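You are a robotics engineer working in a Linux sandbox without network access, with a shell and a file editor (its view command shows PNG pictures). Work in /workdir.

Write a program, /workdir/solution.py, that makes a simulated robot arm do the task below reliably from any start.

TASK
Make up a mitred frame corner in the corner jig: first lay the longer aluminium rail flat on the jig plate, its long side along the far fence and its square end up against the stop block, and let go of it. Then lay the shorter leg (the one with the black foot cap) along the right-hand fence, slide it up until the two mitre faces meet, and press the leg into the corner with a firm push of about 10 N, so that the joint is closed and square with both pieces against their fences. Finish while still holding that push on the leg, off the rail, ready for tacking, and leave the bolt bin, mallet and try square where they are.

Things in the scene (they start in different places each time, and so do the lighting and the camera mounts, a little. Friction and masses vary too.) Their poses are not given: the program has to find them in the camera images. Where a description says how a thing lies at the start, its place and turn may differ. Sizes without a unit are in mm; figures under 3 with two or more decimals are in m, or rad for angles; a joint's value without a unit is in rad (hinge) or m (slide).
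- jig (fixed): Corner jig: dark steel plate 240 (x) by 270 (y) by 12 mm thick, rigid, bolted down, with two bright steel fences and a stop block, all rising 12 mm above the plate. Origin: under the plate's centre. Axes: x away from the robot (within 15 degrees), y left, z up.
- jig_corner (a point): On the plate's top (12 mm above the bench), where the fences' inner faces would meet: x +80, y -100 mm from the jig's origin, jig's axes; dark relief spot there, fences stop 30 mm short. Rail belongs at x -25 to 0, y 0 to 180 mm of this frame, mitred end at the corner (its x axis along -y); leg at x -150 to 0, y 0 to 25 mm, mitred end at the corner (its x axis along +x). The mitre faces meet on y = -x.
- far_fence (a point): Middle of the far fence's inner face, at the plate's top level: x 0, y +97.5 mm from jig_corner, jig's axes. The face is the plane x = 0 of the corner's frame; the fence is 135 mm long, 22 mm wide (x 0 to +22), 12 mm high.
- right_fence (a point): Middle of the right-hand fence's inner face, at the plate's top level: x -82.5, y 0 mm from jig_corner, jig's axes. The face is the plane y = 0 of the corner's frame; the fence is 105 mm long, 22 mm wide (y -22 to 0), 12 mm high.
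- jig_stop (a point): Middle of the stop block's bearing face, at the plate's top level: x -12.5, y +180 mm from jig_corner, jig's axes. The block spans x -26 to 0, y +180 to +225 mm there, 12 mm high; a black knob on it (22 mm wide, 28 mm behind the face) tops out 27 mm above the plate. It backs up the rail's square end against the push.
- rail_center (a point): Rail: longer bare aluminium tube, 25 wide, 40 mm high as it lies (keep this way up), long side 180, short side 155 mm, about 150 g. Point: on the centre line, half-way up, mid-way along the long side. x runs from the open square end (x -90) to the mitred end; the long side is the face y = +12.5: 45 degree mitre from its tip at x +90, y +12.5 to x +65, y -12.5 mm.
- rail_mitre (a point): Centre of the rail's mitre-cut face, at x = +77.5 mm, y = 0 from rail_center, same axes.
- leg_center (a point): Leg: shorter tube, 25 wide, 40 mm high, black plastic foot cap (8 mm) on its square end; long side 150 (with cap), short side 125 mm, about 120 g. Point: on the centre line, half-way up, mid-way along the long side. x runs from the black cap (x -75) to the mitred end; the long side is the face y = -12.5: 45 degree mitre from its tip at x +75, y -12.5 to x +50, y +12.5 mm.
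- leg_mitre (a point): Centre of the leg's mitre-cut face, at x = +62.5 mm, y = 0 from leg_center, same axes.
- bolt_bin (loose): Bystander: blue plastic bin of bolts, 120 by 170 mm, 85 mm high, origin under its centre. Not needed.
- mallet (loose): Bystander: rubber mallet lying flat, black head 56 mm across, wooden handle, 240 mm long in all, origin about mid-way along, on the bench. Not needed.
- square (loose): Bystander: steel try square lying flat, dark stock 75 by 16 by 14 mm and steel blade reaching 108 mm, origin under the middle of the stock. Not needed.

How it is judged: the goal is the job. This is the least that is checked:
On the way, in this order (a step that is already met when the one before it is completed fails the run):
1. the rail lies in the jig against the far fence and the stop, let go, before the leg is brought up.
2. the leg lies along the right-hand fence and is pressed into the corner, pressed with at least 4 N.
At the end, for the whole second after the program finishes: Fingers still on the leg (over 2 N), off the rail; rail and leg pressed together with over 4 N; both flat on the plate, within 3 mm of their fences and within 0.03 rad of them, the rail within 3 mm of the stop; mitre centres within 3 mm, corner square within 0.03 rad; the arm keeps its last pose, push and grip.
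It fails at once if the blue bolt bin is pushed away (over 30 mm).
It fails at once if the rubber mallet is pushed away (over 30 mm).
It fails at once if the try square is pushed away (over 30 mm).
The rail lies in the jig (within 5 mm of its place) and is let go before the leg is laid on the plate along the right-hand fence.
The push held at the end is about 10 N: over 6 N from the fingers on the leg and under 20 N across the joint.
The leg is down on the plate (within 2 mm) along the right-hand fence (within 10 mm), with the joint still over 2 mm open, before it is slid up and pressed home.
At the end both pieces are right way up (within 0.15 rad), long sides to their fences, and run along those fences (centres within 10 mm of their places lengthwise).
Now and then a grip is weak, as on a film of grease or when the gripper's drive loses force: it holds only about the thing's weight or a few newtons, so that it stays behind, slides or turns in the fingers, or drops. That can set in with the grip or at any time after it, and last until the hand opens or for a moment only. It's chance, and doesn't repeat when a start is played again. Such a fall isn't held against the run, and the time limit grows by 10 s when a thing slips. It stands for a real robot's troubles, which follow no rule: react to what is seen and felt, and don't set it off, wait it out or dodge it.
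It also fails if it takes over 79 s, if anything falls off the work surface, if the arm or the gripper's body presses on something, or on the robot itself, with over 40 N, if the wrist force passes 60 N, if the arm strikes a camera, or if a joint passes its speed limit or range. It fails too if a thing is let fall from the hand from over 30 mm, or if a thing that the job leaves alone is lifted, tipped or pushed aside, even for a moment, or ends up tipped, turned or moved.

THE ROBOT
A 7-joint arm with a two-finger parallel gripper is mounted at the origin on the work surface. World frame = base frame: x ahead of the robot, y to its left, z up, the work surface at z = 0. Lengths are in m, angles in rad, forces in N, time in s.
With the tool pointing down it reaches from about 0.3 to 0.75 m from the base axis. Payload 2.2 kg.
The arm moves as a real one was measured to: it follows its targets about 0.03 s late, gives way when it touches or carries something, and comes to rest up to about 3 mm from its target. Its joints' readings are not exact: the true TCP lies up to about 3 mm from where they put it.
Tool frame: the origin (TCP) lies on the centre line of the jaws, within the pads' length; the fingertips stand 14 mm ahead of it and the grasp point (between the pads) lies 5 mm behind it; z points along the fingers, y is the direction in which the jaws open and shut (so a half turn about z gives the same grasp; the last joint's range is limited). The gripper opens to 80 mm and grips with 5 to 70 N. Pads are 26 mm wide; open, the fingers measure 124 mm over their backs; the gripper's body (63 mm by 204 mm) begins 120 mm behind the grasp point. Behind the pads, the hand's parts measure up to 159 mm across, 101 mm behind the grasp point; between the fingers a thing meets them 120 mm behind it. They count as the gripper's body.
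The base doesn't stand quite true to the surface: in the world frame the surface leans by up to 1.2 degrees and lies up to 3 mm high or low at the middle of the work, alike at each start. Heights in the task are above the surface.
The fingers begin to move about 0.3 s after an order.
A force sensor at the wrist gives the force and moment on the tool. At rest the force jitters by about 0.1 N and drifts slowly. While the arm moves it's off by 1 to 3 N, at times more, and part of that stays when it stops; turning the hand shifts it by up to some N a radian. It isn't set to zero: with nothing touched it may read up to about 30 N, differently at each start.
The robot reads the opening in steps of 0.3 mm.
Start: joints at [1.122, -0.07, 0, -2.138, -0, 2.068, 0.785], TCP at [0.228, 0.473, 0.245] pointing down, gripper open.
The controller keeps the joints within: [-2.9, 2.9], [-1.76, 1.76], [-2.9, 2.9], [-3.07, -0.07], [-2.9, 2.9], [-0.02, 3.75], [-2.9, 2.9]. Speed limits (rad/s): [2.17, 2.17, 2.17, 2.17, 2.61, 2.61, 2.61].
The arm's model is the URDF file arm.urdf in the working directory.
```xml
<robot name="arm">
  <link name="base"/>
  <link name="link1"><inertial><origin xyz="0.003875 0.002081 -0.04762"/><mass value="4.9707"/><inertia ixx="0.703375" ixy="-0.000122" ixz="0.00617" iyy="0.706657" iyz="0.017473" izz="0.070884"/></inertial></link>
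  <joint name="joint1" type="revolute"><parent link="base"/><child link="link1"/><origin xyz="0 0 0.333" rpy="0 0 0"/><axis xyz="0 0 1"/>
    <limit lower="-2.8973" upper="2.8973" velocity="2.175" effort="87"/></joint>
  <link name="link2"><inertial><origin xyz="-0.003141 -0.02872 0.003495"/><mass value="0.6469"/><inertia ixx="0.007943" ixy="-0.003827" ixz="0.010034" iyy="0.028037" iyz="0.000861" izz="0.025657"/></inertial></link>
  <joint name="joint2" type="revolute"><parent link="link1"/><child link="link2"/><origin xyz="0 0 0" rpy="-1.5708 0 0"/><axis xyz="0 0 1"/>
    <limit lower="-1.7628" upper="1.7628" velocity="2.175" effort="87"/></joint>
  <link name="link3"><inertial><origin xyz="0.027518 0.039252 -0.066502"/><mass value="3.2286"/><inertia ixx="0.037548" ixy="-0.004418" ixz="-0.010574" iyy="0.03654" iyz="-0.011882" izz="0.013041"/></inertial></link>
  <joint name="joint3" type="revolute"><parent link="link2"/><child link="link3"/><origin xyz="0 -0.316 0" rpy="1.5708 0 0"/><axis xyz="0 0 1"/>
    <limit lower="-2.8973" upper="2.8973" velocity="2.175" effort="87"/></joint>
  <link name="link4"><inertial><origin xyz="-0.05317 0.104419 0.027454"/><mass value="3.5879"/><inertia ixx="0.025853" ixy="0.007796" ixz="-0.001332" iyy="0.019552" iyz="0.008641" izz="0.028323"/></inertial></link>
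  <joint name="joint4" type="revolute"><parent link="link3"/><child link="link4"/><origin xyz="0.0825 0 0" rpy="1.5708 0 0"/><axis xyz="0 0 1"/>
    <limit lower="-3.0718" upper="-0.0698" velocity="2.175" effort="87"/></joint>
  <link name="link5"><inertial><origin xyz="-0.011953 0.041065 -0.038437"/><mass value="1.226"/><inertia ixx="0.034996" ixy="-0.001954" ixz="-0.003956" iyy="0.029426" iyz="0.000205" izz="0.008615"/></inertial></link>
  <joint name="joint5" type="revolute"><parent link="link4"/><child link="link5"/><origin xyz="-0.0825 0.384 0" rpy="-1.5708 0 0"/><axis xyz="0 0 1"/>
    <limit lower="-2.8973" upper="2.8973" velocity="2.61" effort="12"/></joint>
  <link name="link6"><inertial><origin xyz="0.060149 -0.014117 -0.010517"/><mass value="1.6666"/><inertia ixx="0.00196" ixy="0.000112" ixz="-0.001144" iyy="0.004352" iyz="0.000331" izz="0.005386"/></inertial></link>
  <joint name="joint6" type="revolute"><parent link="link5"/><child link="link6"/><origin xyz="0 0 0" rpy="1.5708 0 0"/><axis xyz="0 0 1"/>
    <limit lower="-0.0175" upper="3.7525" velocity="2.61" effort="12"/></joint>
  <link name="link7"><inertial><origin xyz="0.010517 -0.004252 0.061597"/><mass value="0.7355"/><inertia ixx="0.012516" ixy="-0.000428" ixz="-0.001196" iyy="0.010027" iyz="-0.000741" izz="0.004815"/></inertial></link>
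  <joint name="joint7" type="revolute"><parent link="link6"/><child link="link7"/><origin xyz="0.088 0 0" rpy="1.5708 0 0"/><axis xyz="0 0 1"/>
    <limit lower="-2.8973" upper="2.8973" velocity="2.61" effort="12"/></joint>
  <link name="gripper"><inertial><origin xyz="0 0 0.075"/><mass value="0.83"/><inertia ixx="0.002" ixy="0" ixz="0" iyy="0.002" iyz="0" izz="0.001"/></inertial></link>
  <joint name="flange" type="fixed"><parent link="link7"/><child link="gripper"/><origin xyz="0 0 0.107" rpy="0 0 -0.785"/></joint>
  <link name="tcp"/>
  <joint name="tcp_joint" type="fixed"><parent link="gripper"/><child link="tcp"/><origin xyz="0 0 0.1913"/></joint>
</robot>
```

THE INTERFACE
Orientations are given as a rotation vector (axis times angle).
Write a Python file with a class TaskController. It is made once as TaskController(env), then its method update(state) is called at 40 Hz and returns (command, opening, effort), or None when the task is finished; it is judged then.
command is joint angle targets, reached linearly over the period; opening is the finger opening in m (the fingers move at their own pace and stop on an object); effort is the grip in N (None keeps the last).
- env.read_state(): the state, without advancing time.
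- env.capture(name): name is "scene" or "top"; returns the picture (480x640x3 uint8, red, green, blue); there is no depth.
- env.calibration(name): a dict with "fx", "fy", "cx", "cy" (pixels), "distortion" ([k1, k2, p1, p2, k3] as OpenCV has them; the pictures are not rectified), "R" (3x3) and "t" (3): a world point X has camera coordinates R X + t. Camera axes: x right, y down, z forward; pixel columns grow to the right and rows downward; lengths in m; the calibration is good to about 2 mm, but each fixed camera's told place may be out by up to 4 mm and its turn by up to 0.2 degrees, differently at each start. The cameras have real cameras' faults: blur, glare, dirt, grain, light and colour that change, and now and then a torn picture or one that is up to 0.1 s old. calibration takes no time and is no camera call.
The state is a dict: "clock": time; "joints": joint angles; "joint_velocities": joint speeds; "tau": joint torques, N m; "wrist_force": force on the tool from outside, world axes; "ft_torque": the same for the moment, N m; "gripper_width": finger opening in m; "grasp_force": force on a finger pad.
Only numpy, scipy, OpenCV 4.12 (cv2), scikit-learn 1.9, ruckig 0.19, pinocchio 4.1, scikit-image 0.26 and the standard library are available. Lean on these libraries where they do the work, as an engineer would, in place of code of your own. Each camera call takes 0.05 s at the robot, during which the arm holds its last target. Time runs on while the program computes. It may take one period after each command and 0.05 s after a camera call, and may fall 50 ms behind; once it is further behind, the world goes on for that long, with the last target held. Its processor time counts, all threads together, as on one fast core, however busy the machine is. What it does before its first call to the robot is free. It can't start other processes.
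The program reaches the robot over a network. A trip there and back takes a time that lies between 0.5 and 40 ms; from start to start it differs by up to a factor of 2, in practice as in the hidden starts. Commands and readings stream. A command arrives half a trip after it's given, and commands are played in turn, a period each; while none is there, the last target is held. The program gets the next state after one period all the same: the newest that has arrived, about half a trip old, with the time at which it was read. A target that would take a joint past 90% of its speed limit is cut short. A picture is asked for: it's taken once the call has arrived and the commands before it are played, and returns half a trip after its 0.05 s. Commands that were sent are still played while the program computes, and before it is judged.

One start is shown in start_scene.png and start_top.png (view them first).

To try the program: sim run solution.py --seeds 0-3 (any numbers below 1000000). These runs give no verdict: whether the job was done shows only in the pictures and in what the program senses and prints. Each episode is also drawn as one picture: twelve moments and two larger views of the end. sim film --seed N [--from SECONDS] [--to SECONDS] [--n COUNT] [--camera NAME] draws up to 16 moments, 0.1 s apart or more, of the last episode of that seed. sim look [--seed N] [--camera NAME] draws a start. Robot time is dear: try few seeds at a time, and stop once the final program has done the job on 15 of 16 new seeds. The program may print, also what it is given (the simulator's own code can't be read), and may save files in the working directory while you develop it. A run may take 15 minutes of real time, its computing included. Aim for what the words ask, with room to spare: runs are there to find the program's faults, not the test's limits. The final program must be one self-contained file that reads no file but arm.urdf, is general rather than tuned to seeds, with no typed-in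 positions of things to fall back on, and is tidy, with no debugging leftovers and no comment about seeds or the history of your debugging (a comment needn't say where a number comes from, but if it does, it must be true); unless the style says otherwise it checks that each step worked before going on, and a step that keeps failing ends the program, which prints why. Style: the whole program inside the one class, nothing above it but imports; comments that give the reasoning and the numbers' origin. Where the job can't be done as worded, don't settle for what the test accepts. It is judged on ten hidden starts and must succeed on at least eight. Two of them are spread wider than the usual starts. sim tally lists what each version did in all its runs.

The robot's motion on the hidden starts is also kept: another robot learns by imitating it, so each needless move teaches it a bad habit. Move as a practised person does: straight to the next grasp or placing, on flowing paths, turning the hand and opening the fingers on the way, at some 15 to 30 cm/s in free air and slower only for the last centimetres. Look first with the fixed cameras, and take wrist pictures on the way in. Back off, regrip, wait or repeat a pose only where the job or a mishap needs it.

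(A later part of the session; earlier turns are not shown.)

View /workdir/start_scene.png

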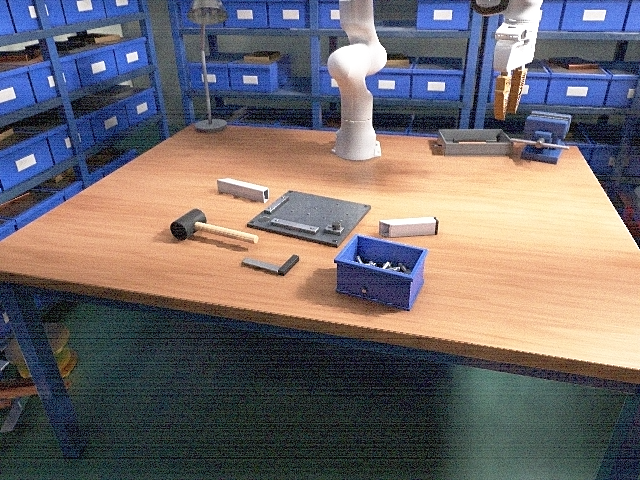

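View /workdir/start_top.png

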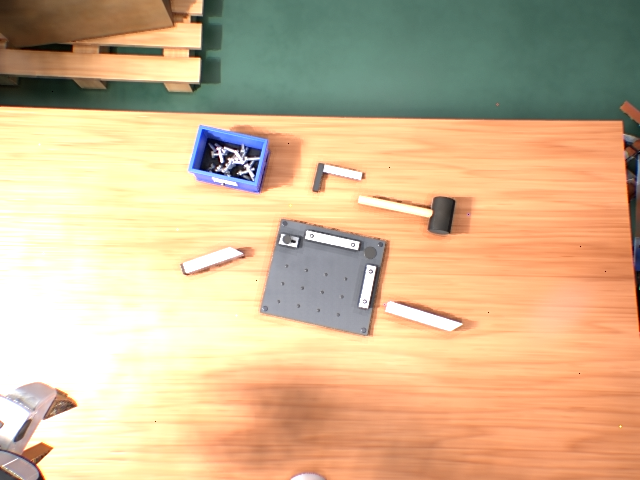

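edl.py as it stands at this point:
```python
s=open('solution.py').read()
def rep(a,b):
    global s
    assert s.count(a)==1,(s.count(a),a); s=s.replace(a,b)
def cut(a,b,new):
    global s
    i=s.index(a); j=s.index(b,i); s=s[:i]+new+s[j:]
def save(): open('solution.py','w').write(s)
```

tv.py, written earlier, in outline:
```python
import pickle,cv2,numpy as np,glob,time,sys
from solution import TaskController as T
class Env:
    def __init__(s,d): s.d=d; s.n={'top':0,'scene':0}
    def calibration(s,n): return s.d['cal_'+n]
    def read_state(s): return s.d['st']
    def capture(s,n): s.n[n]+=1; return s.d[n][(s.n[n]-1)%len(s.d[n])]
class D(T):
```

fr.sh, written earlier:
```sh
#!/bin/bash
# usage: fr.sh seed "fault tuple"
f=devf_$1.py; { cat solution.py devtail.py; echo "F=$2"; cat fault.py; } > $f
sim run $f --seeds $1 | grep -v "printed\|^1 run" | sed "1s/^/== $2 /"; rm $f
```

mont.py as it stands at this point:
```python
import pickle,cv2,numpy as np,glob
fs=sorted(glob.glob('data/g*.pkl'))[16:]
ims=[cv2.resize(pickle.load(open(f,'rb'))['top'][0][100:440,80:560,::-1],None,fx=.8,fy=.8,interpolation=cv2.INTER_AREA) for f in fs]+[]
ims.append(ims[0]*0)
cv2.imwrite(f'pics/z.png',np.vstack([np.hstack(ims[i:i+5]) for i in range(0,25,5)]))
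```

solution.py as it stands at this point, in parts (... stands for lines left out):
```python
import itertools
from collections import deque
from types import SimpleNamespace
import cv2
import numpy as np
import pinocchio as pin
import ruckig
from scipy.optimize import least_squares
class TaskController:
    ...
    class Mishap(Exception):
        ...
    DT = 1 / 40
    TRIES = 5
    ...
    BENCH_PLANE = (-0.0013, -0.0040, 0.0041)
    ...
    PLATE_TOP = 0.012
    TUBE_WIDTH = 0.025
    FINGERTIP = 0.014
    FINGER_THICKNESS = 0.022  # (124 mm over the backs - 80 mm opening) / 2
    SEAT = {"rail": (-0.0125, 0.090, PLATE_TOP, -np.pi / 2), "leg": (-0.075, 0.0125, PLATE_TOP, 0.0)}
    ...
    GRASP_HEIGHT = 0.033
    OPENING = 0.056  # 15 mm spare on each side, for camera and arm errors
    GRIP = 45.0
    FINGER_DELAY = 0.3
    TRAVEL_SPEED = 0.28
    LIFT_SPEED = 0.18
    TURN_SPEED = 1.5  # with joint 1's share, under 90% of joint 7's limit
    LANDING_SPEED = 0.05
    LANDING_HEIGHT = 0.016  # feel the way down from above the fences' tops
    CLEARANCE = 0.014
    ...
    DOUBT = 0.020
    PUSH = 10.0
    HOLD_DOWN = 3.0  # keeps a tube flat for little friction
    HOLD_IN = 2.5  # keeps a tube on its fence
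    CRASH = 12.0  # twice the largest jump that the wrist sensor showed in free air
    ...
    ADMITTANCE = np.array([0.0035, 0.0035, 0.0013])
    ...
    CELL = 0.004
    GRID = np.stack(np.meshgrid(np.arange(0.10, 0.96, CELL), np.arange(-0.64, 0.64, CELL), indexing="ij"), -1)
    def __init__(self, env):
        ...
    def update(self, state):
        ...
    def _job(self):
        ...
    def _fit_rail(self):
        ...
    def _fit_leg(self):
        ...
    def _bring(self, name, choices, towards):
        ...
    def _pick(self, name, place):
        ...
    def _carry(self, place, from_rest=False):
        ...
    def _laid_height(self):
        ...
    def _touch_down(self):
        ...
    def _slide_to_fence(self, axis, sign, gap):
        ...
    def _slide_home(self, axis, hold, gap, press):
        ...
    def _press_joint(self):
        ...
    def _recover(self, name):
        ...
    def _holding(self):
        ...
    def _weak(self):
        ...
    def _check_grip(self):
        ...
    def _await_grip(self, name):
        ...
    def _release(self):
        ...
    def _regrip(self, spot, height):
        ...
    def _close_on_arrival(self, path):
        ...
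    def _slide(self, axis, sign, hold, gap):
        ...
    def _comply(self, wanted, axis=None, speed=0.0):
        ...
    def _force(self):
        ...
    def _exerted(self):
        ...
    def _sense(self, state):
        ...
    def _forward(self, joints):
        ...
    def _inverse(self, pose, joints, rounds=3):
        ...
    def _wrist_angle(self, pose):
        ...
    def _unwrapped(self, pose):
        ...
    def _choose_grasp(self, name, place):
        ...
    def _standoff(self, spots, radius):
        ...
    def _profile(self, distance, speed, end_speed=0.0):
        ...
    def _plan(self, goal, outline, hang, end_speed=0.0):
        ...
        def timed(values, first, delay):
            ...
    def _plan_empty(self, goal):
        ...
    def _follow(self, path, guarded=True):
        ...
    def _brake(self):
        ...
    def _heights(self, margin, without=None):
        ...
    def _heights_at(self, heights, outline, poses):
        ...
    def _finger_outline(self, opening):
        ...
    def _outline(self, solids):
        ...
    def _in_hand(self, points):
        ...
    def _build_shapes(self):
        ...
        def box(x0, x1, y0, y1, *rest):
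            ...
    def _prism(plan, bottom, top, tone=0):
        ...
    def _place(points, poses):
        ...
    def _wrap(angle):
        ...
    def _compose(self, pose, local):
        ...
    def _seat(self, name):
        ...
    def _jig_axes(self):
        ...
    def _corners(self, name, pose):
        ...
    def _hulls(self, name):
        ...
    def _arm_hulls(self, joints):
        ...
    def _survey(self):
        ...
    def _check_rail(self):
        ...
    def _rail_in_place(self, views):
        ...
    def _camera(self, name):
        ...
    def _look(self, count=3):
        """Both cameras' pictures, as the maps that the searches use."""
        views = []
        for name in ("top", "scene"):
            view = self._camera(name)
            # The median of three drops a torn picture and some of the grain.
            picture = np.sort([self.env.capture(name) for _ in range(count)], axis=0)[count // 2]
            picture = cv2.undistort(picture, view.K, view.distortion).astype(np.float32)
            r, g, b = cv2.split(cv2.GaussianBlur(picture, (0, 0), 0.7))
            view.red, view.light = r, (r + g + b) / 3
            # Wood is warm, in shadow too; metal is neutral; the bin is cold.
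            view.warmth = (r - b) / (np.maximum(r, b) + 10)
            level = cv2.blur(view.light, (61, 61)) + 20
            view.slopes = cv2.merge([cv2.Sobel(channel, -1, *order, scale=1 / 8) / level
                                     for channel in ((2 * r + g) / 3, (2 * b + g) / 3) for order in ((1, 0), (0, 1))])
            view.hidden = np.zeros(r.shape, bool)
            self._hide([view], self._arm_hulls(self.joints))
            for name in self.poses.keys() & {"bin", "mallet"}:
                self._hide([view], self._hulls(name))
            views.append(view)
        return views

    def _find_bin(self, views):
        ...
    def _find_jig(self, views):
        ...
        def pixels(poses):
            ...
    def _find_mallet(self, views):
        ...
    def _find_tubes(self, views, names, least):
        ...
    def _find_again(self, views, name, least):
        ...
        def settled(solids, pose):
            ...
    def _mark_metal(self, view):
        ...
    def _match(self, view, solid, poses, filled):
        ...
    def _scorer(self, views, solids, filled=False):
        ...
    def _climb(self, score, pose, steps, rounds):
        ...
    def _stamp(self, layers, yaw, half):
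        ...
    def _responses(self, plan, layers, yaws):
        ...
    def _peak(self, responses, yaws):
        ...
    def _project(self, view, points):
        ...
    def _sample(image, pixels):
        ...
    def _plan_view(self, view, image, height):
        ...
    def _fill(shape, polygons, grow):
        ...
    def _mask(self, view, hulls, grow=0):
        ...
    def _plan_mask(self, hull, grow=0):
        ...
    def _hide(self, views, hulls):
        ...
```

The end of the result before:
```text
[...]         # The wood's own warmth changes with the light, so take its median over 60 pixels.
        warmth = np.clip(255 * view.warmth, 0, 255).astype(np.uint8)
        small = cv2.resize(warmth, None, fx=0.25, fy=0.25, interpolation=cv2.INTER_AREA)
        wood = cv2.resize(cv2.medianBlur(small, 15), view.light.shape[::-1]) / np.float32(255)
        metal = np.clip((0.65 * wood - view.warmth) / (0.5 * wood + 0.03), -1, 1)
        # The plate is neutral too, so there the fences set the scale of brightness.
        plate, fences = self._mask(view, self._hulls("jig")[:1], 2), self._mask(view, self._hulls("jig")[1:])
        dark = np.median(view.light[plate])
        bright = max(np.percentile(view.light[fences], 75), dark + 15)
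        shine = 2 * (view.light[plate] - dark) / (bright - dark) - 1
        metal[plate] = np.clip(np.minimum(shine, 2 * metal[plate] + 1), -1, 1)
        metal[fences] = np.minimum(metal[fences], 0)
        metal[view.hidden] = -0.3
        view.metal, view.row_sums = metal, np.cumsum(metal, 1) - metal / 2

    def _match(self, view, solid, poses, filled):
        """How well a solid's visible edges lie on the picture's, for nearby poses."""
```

```bash
cd /workdir; python3 - <<'E'
from edl import *
rep('''            for name in self.poses.keys() & {"bin", "mallet"}:
                self._hide([view], self._hulls(name))''','''            for thing in self.poses.keys() & {"bin", "mallet"}:
                self._hide([view], self._hulls(thing))''')
save()
E
sim run solution.py --seeds 1000-1007 | grep -v "printed:"
```

```text
seed 1000: ran (21.06 s, 0.33 s of it while the program computed)
  peaks (forces smoothed over 0.04 s; joint_speed as a share of its limit): {'wrist_N': 11.81, 'joint_speed': 0.41}
    Done: the corner is closed and held with 9.7 N.
seed 1001: ran (21.92 s, 0.26 s of it while the program computed)
  peaks (forces smoothed over 0.04 s; joint_speed as a share of its limit): {'wrist_N': 11.62, 'joint_speed': 0.44}
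    Done: the corner is closed and held with 9.5 N.
seed 1002: ran (19.17 s, 0.47 s of it while the program computed)
  peaks (forces smoothed over 0.04 s; joint_speed as a share of its limit): {'wrist_N': 12.0, 'joint_speed': 0.68}
    Done: the corner is closed and held with 9.3 N.
seed 1003: ran (21.08 s, 0.33 s of it while the program computed)
  peaks (forces smoothed over 0.04 s; joint_speed as a share of its limit): {'wrist_N': 11.74, 'joint_speed': 0.74}
    Done: the corner is closed and held with 9.4 N.
seed 1004: ran (19.63 s, 0.45 s of it while the program computed)
  peaks (forces smoothed over 0.04 s; joint_speed as a share of its limit): {'wrist_N': 11.81, 'joint_speed': 0.53}
    Done: the corner is closed and held with 9.7 N.
seed 1005: ran (20.71 s, 0.57 s of it while the program computed)
  peaks (forces smoothed over 0.04 s; joint_speed as a share of its limit): {'wrist_N': 11.84, 'joint_speed': 0.74}
    Done: the corner is closed and held with 9.4 N.
seed 1006: ran (20.87 s, 0.43 s of it while the program computed)
  peaks (forces smoothed over 0.04 s; joint_speed as a share of its limit): {'wrist_N': 12.13, 'joint_speed': 0.69}
    Done: the corner is closed and held with 9.3 N.
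seed 1007: ran (18.92 s, 0.47 s of it while the program computed)
  peaks (forces smoothed over 0.04 s; joint_speed as a share of its limit): {'wrist_N': 11.86, 'joint_speed': 0.73}
    Done: the corner is closed and held with 9.5 N.
seed 1000 drawn, picture: /workdir/pics/film_70_1000.png
seed 1001 drawn, picture: /workdir/pics/film_70_1001.png
seed 1002 drawn, picture: /workdir/pics/film_70_1002.png
seed 1003 drawn, picture: /workdir/pics/film_70_1003.png
seed 1004 drawn, picture: /workdir/pics/film_70_1004.png
seed 1005 drawn, picture: /workdir/pics/film_70_1005.png
seed 1006 drawn, picture: /workdir/pics/film_70_1006.png
seed 1007 drawn, picture: /workdir/pics/film_70_1007.png
8 run
```

```bash
cd /workdir; cat > ends.py <<'E'
import cv2,numpy as np,glob,sys
t=[]
for f in sorted(glob.glob(sys.argv[1])):
    i=cv2.imread(f); a=i[675+160:675+330,170:450]; b=i[675+150:675+290,600+170:600+400]
    x=np.vstack([cv2.resize(a,(480,291),interpolation=cv2.INTER_CUBIC),cv2.resize(b,(480,292),interpolation=cv2.INTER_CUBIC)])
    cv2.putText(x,f[-8:-4],(4,20),0,.7,(0,0,0),2); t.append(x)
cv2.imwrite('pics/z.png',np.vstack([np.hstack(t[k:k+4]) for k in range(0,len(t),4)]))
E
python3 ends.py 'pics/film_70_*.png'
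```

View /workdir/pics/z.png

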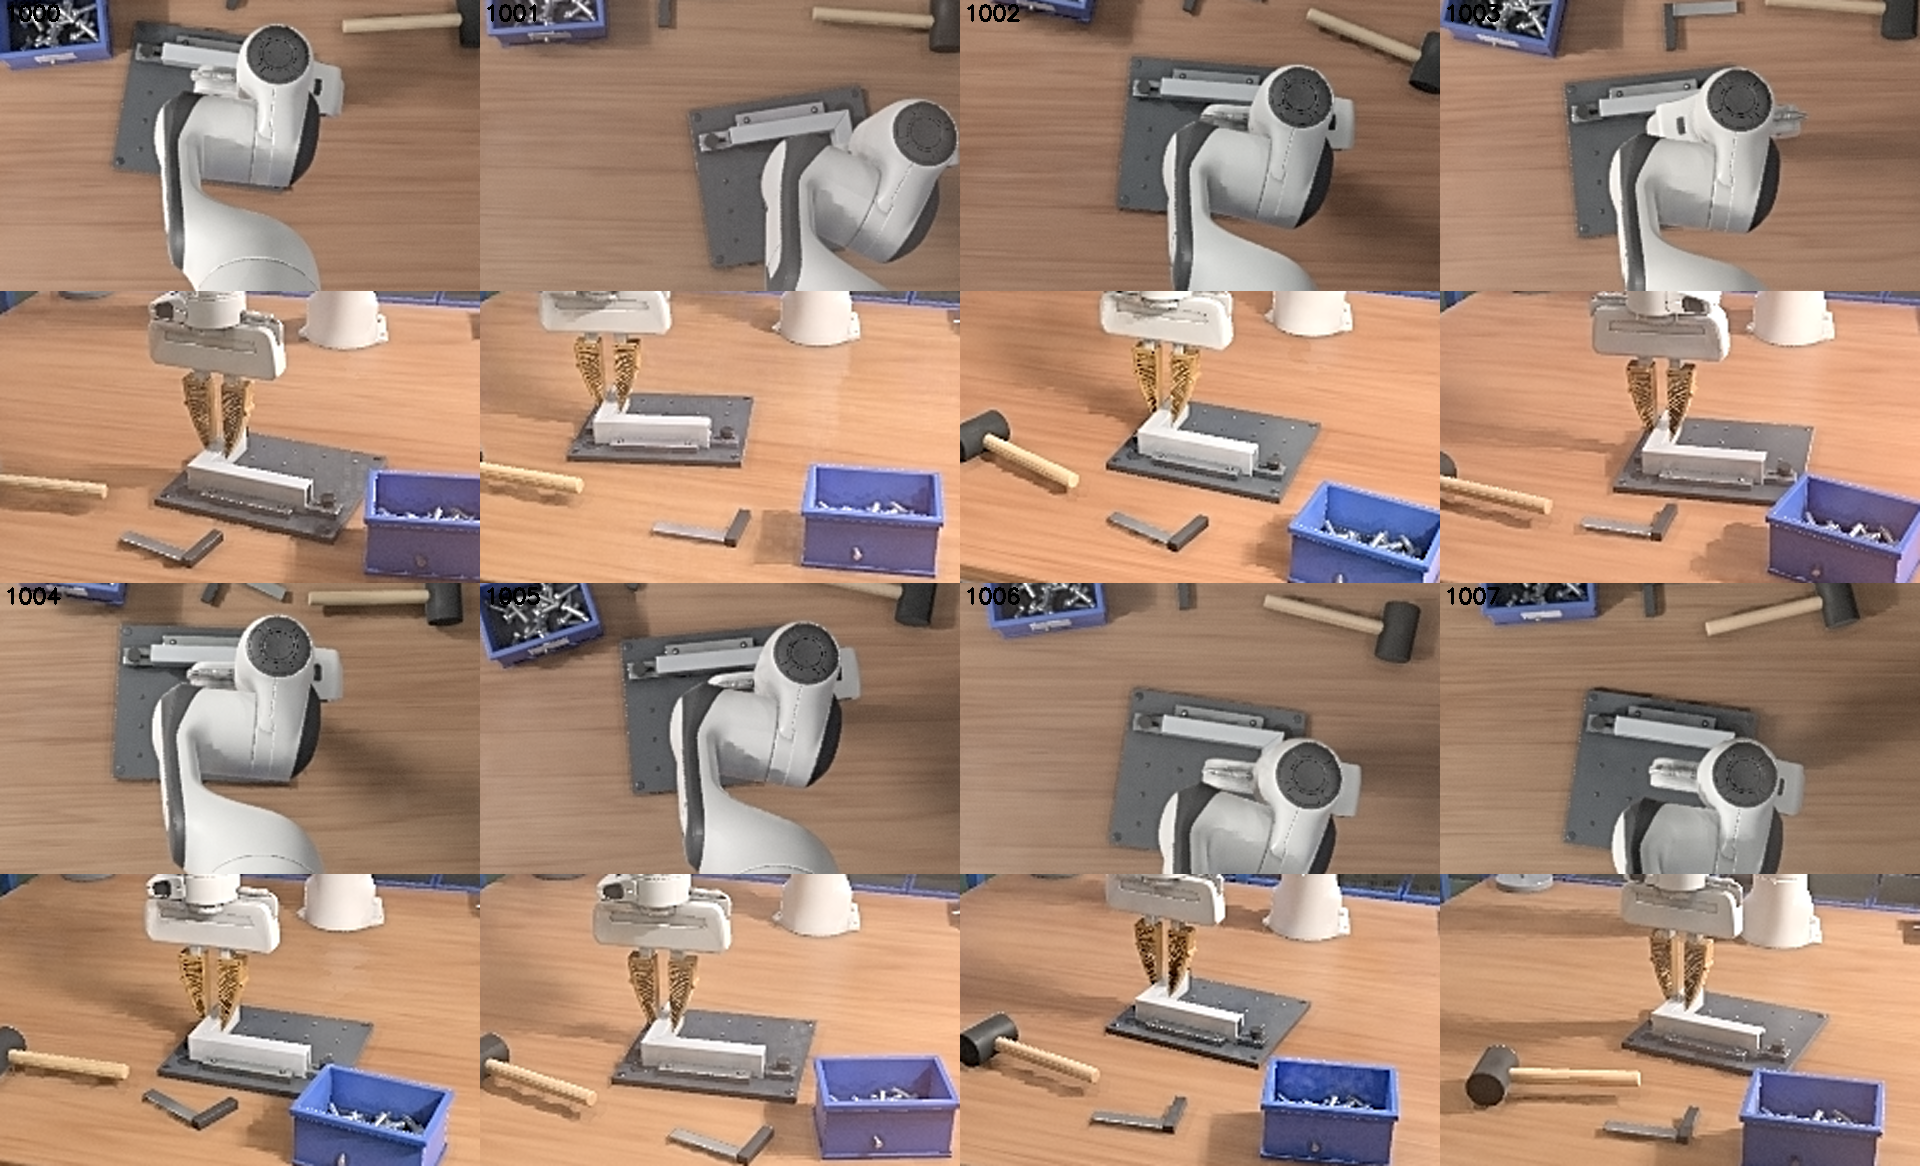

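```bash
cd /workdir; sim run solution.py --seeds 1008-1015 | grep -v "printed:\|drawn"; python3 ends.py "$(ls pics/film_*_1008.png | sed 's/1008/*/')"
```

View /workdir/pics/z.png

```text
seed 1008: ran (20.32 s, 0.29 s of it while the program computed)
  peaks (forces smoothed over 0.04 s; joint_speed as a share of its limit): {'wrist_N': 11.82, 'joint_speed': 0.66}
    Done: the corner is closed and held with 9.5 N.
seed 1009: ran (19.46 s, 0.56 s of it while the program computed)
  peaks (forces smoothed over 0.04 s; joint_speed as a share of its limit): {'wrist_N': 12.0, 'joint_speed': 0.69}
    Done: the corner is closed and held with 9.5 N.
seed 1010: ran (20.73 s, 0.31 s of it while the program computed)
  peaks (forces smoothed over 0.04 s; joint_speed as a share of its limit): {'wrist_N': 11.95, 'joint_speed': 0.47}
    At 7.1 s, rail: the grip is in doubt; gripping afresh.
    Done: the corner is closed and held with 9.7 N.
seed 1011: ran (19.73 s, 0.34 s of it while the program computed)
  peaks (forces smoothed over 0.04 s; joint_speed as a share of its limit): {'wrist_N': 11.67, 'joint_speed': 0.64}
    At 3.6 s, rail: the grip is in doubt; gripping afresh.
    Done: the corner is closed and held with 9.8 N.
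seed 1012: ran (18.73 s, 0.48 s of it while the program computed)
  peaks (forces smoothed over 0.04 s; joint_speed as a share of its limit): {'wrist_N': 12.1, 'joint_speed': 0.48}
    Done: the corner is closed and held with 9.5 N.
seed 1013: ran (21.55 s, 0.5 s of it while the program computed)
  peaks (forces smoothed over 0.04 s; joint_speed as a share of its limit): {'wrist_N': 11.5, 'joint_speed': 0.52}
    Done: the corner is closed and held with 9.7 N.
seed 1014: ran (18.98 s, 0.47 s of it while the program computed)
  peaks (forces smoothed over 0.04 s; joint_speed as a share of its limit): {'wrist_N': 12.23, 'joint_speed': 0.73}
    Done: the corner is closed and held with 9.5 N.
seed 1015: ran (20.34 s, 0.49 s of it while the program computed)
  peaks (forces smoothed over 0.04 s; joint_speed as a share of its limit): {'wrist_N': 11.72, 'joint_speed': 0.39}
    Done: the corner is closed and held with 9.4 N.
8 run
```

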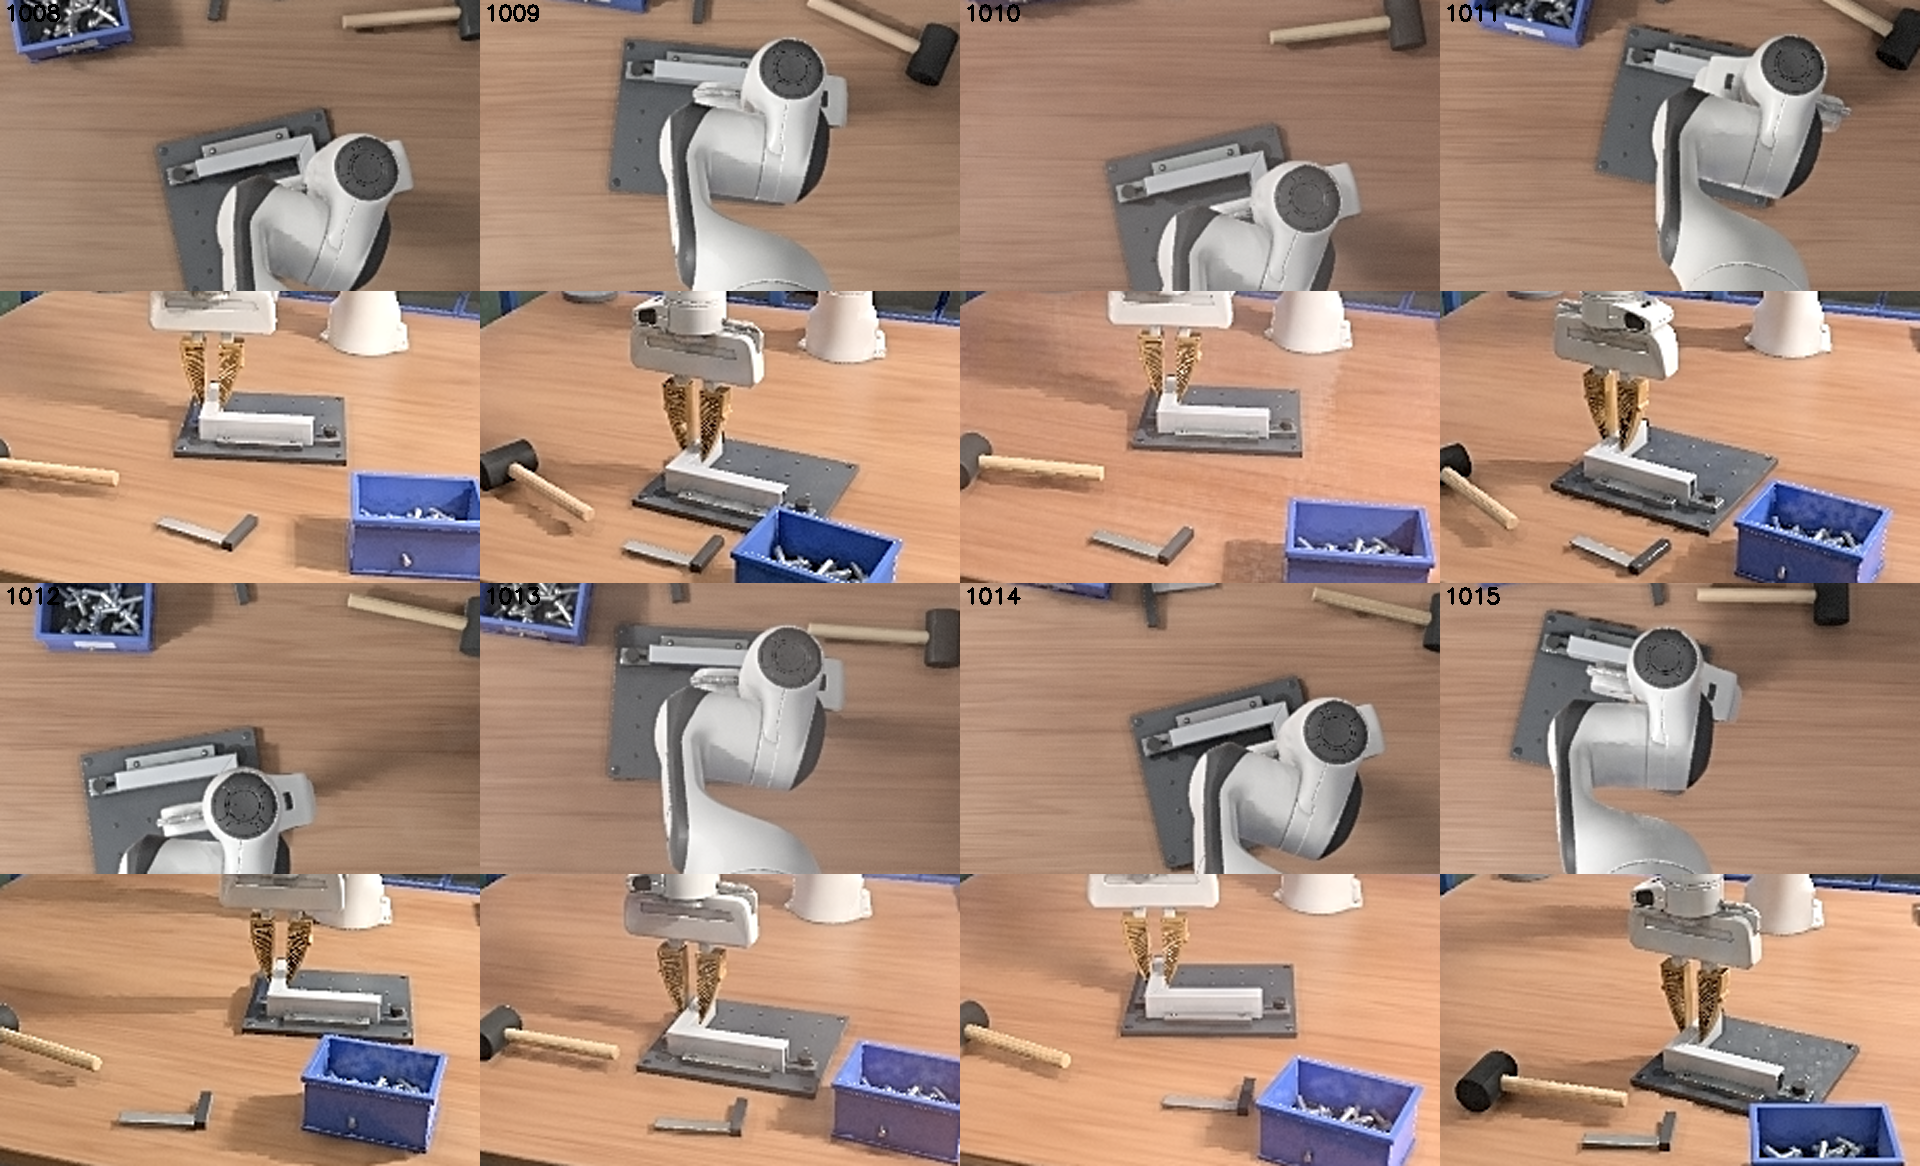

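```bash
cd /workdir; cat > mock.py <<'E'
import pickle,numpy as np
from tv import *
for f,name,i0,held_w in(('746467','leg',2,0.0),('480912','rail',0,0.0),('54933','rail',0,0.0228)):
    d=pickle.load(open(f'data/r{f}.pkl','rb')); V=T(Env(d)); V._survey()
    P=d['pics']; d['top']=[p for _,p in P[i0:i0+3]]; d['scene']=[p for _,p in P[i0+3:i0+6]]
    L=d['log']; l=next(l for l in L if l['tag'].startswith('recover'))
    V.joints=l['qc'].copy(); V.target=l['target'].copy(); V._sense(l); V.forces.extend([V.forces[-1]]*24)
    if name=='leg': V.poses['rail']=V._seat('rail'); V.rail_seated=True
    V.grasp=np.array([-.006,0,.032,0]); V.held=name; V.slipped=True; V.slip_spot=V.hand[:3]+(0,-.08,0); V.opening=0; V.grip_width=.0228
    V.job=V._recover(name); st=dict(l,gripper_width=held_w); n=0
    try:
        while (o:=V.update(st)) is not None:
            n+=1; st=dict(st,joints=o[0],gripper_width=max(o[1],held_w))
        print(f,'recovered after',n,'ticks',V.poses[name].round(3),V.rail_seated,V.target.round(2))
    except V.Mishap as e: print(f,'stops:',e)
E
python3 mock.py; sim tally solution.py | tail -8; grep -n -i "seed [0-9]\|debug\|pickle\|open(" solution.py; mkdir -p dev && mv a.py a2.py dev.py devtail.py ed.py edl.py ends.py f.py fault.py fr.sh grab.py jolt.py kin.py lg.py mock.py mont.py pv.py rp.py td.py touch.py tv.py vis.py z.py v2.txt v3.txt data dev/; ls
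```

```text
746467 recovered after 90 ticks [ 0.471 -0.197  0.     6.56 ] True [0.33 0.14 0.16 0.55]
480912 stops: the rail has fallen on its side
54933 recovered after 190 ticks [ 0.61  -0.014  0.012  4.536] False [ 0.44 -0.19  0.16 -2.11]
version 7, devf_14.py: 1 runs, on seeds 14; peak wrist force 13 N, highest fall 6 mm, largest shift of a thing to be left alone 0 mm
version 8, devf_15.py: 1 runs, on seeds 15; peak wrist force 12 N, highest fall 0 mm, largest shift of a thing to be left alone 0 mm
version 9, devf_16.py: 1 runs, on seeds 16; peak wrist force 12 N, highest fall 0 mm, largest shift of a thing to be left alone 0 mm
version 10, devf_17.py: 1 runs, on seeds 17; peak wrist force 12 N, highest fall 46 mm, largest shift of a thing to be left alone 0 mm
version 11, devf_18.py: 1 runs, on seeds 18; peak wrist force 12 N, highest fall 0 mm, largest shift of a thing to be left alone 0 mm
version 12, devf_19.py: 1 runs, on seeds 19; peak wrist force 14 N, highest fall 0 mm, largest shift of a thing to be left alone 0 mm
version 13, devf_20.py: 1 runs, on seeds 20; peak wrist force 12 N, highest fall 4 mm, largest shift of a thing to be left alone 0 mm
version 14, solution.py as it stands: 16 runs, on seeds 1000-1015; peak wrist force 12 N, highest fall 0 mm, largest shift of a thing to be left alone 0 mm
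arm.urdf
dev
pics
solution.py
start_scene.png
start_top.png
```

```bash
cd /workdir; sim tally
```

```text
versions 1-2: 41 runs
version 3, dev.py: 1 runs, on seeds 0; peak wrist force 10 N, highest fall 0 mm, largest shift of a thing to be left alone 0 mm
version 4, dev.py: 4 runs, on seeds 1-4; peak wrist force 12 N, highest fall 0 mm, largest shift of a thing to be left alone 0 mm
version 5, dev.py: 8 runs, on seeds 5-12; peak wrist force 16 N, highest fall 3 mm, largest shift of a thing to be left alone 0 mm
version 6, devf_13.py: 1 runs, on seeds 13; peak wrist force 14 N, highest fall 12 mm, largest shift of a thing to be left alone 0 mm
version 7, devf_14.py: 1 runs, on seeds 14; peak wrist force 13 N, highest fall 6 mm, largest shift of a thing to be left alone 0 mm
version 8, devf_15.py: 1 runs, on seeds 15; peak wrist force 12 N, highest fall 0 mm, largest shift of a thing to be left alone 0 mm
version 9, devf_16.py: 1 runs, on seeds 16; peak wrist force 12 N, highest fall 0 mm, largest shift of a thing to be left alone 0 mm
version 10, devf_17.py: 1 runs, on seeds 17; peak wrist force 12 N, highest fall 46 mm, largest shift of a thing to be left alone 0 mm
version 11, devf_18.py: 1 runs, on seeds 18; peak wrist force 12 N, highest fall 0 mm, largest shift of a thing to be left alone 0 mm
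version 12, devf_19.py: 1 runs, on seeds 19; peak wrist force 14 N, highest fall 0 mm, largest shift of a thing to be left alone 0 mm
version 13, devf_20.py: 1 runs, on seeds 20; peak wrist force 12 N, highest fall 4 mm, largest shift of a thing to be left alone 0 mm
version 14, solution.py as it stands: 16 runs, on seeds 1000-1015; peak wrist force 12 N, highest fall 0 mm, largest shift of a thing to be left alone 0 mm
```

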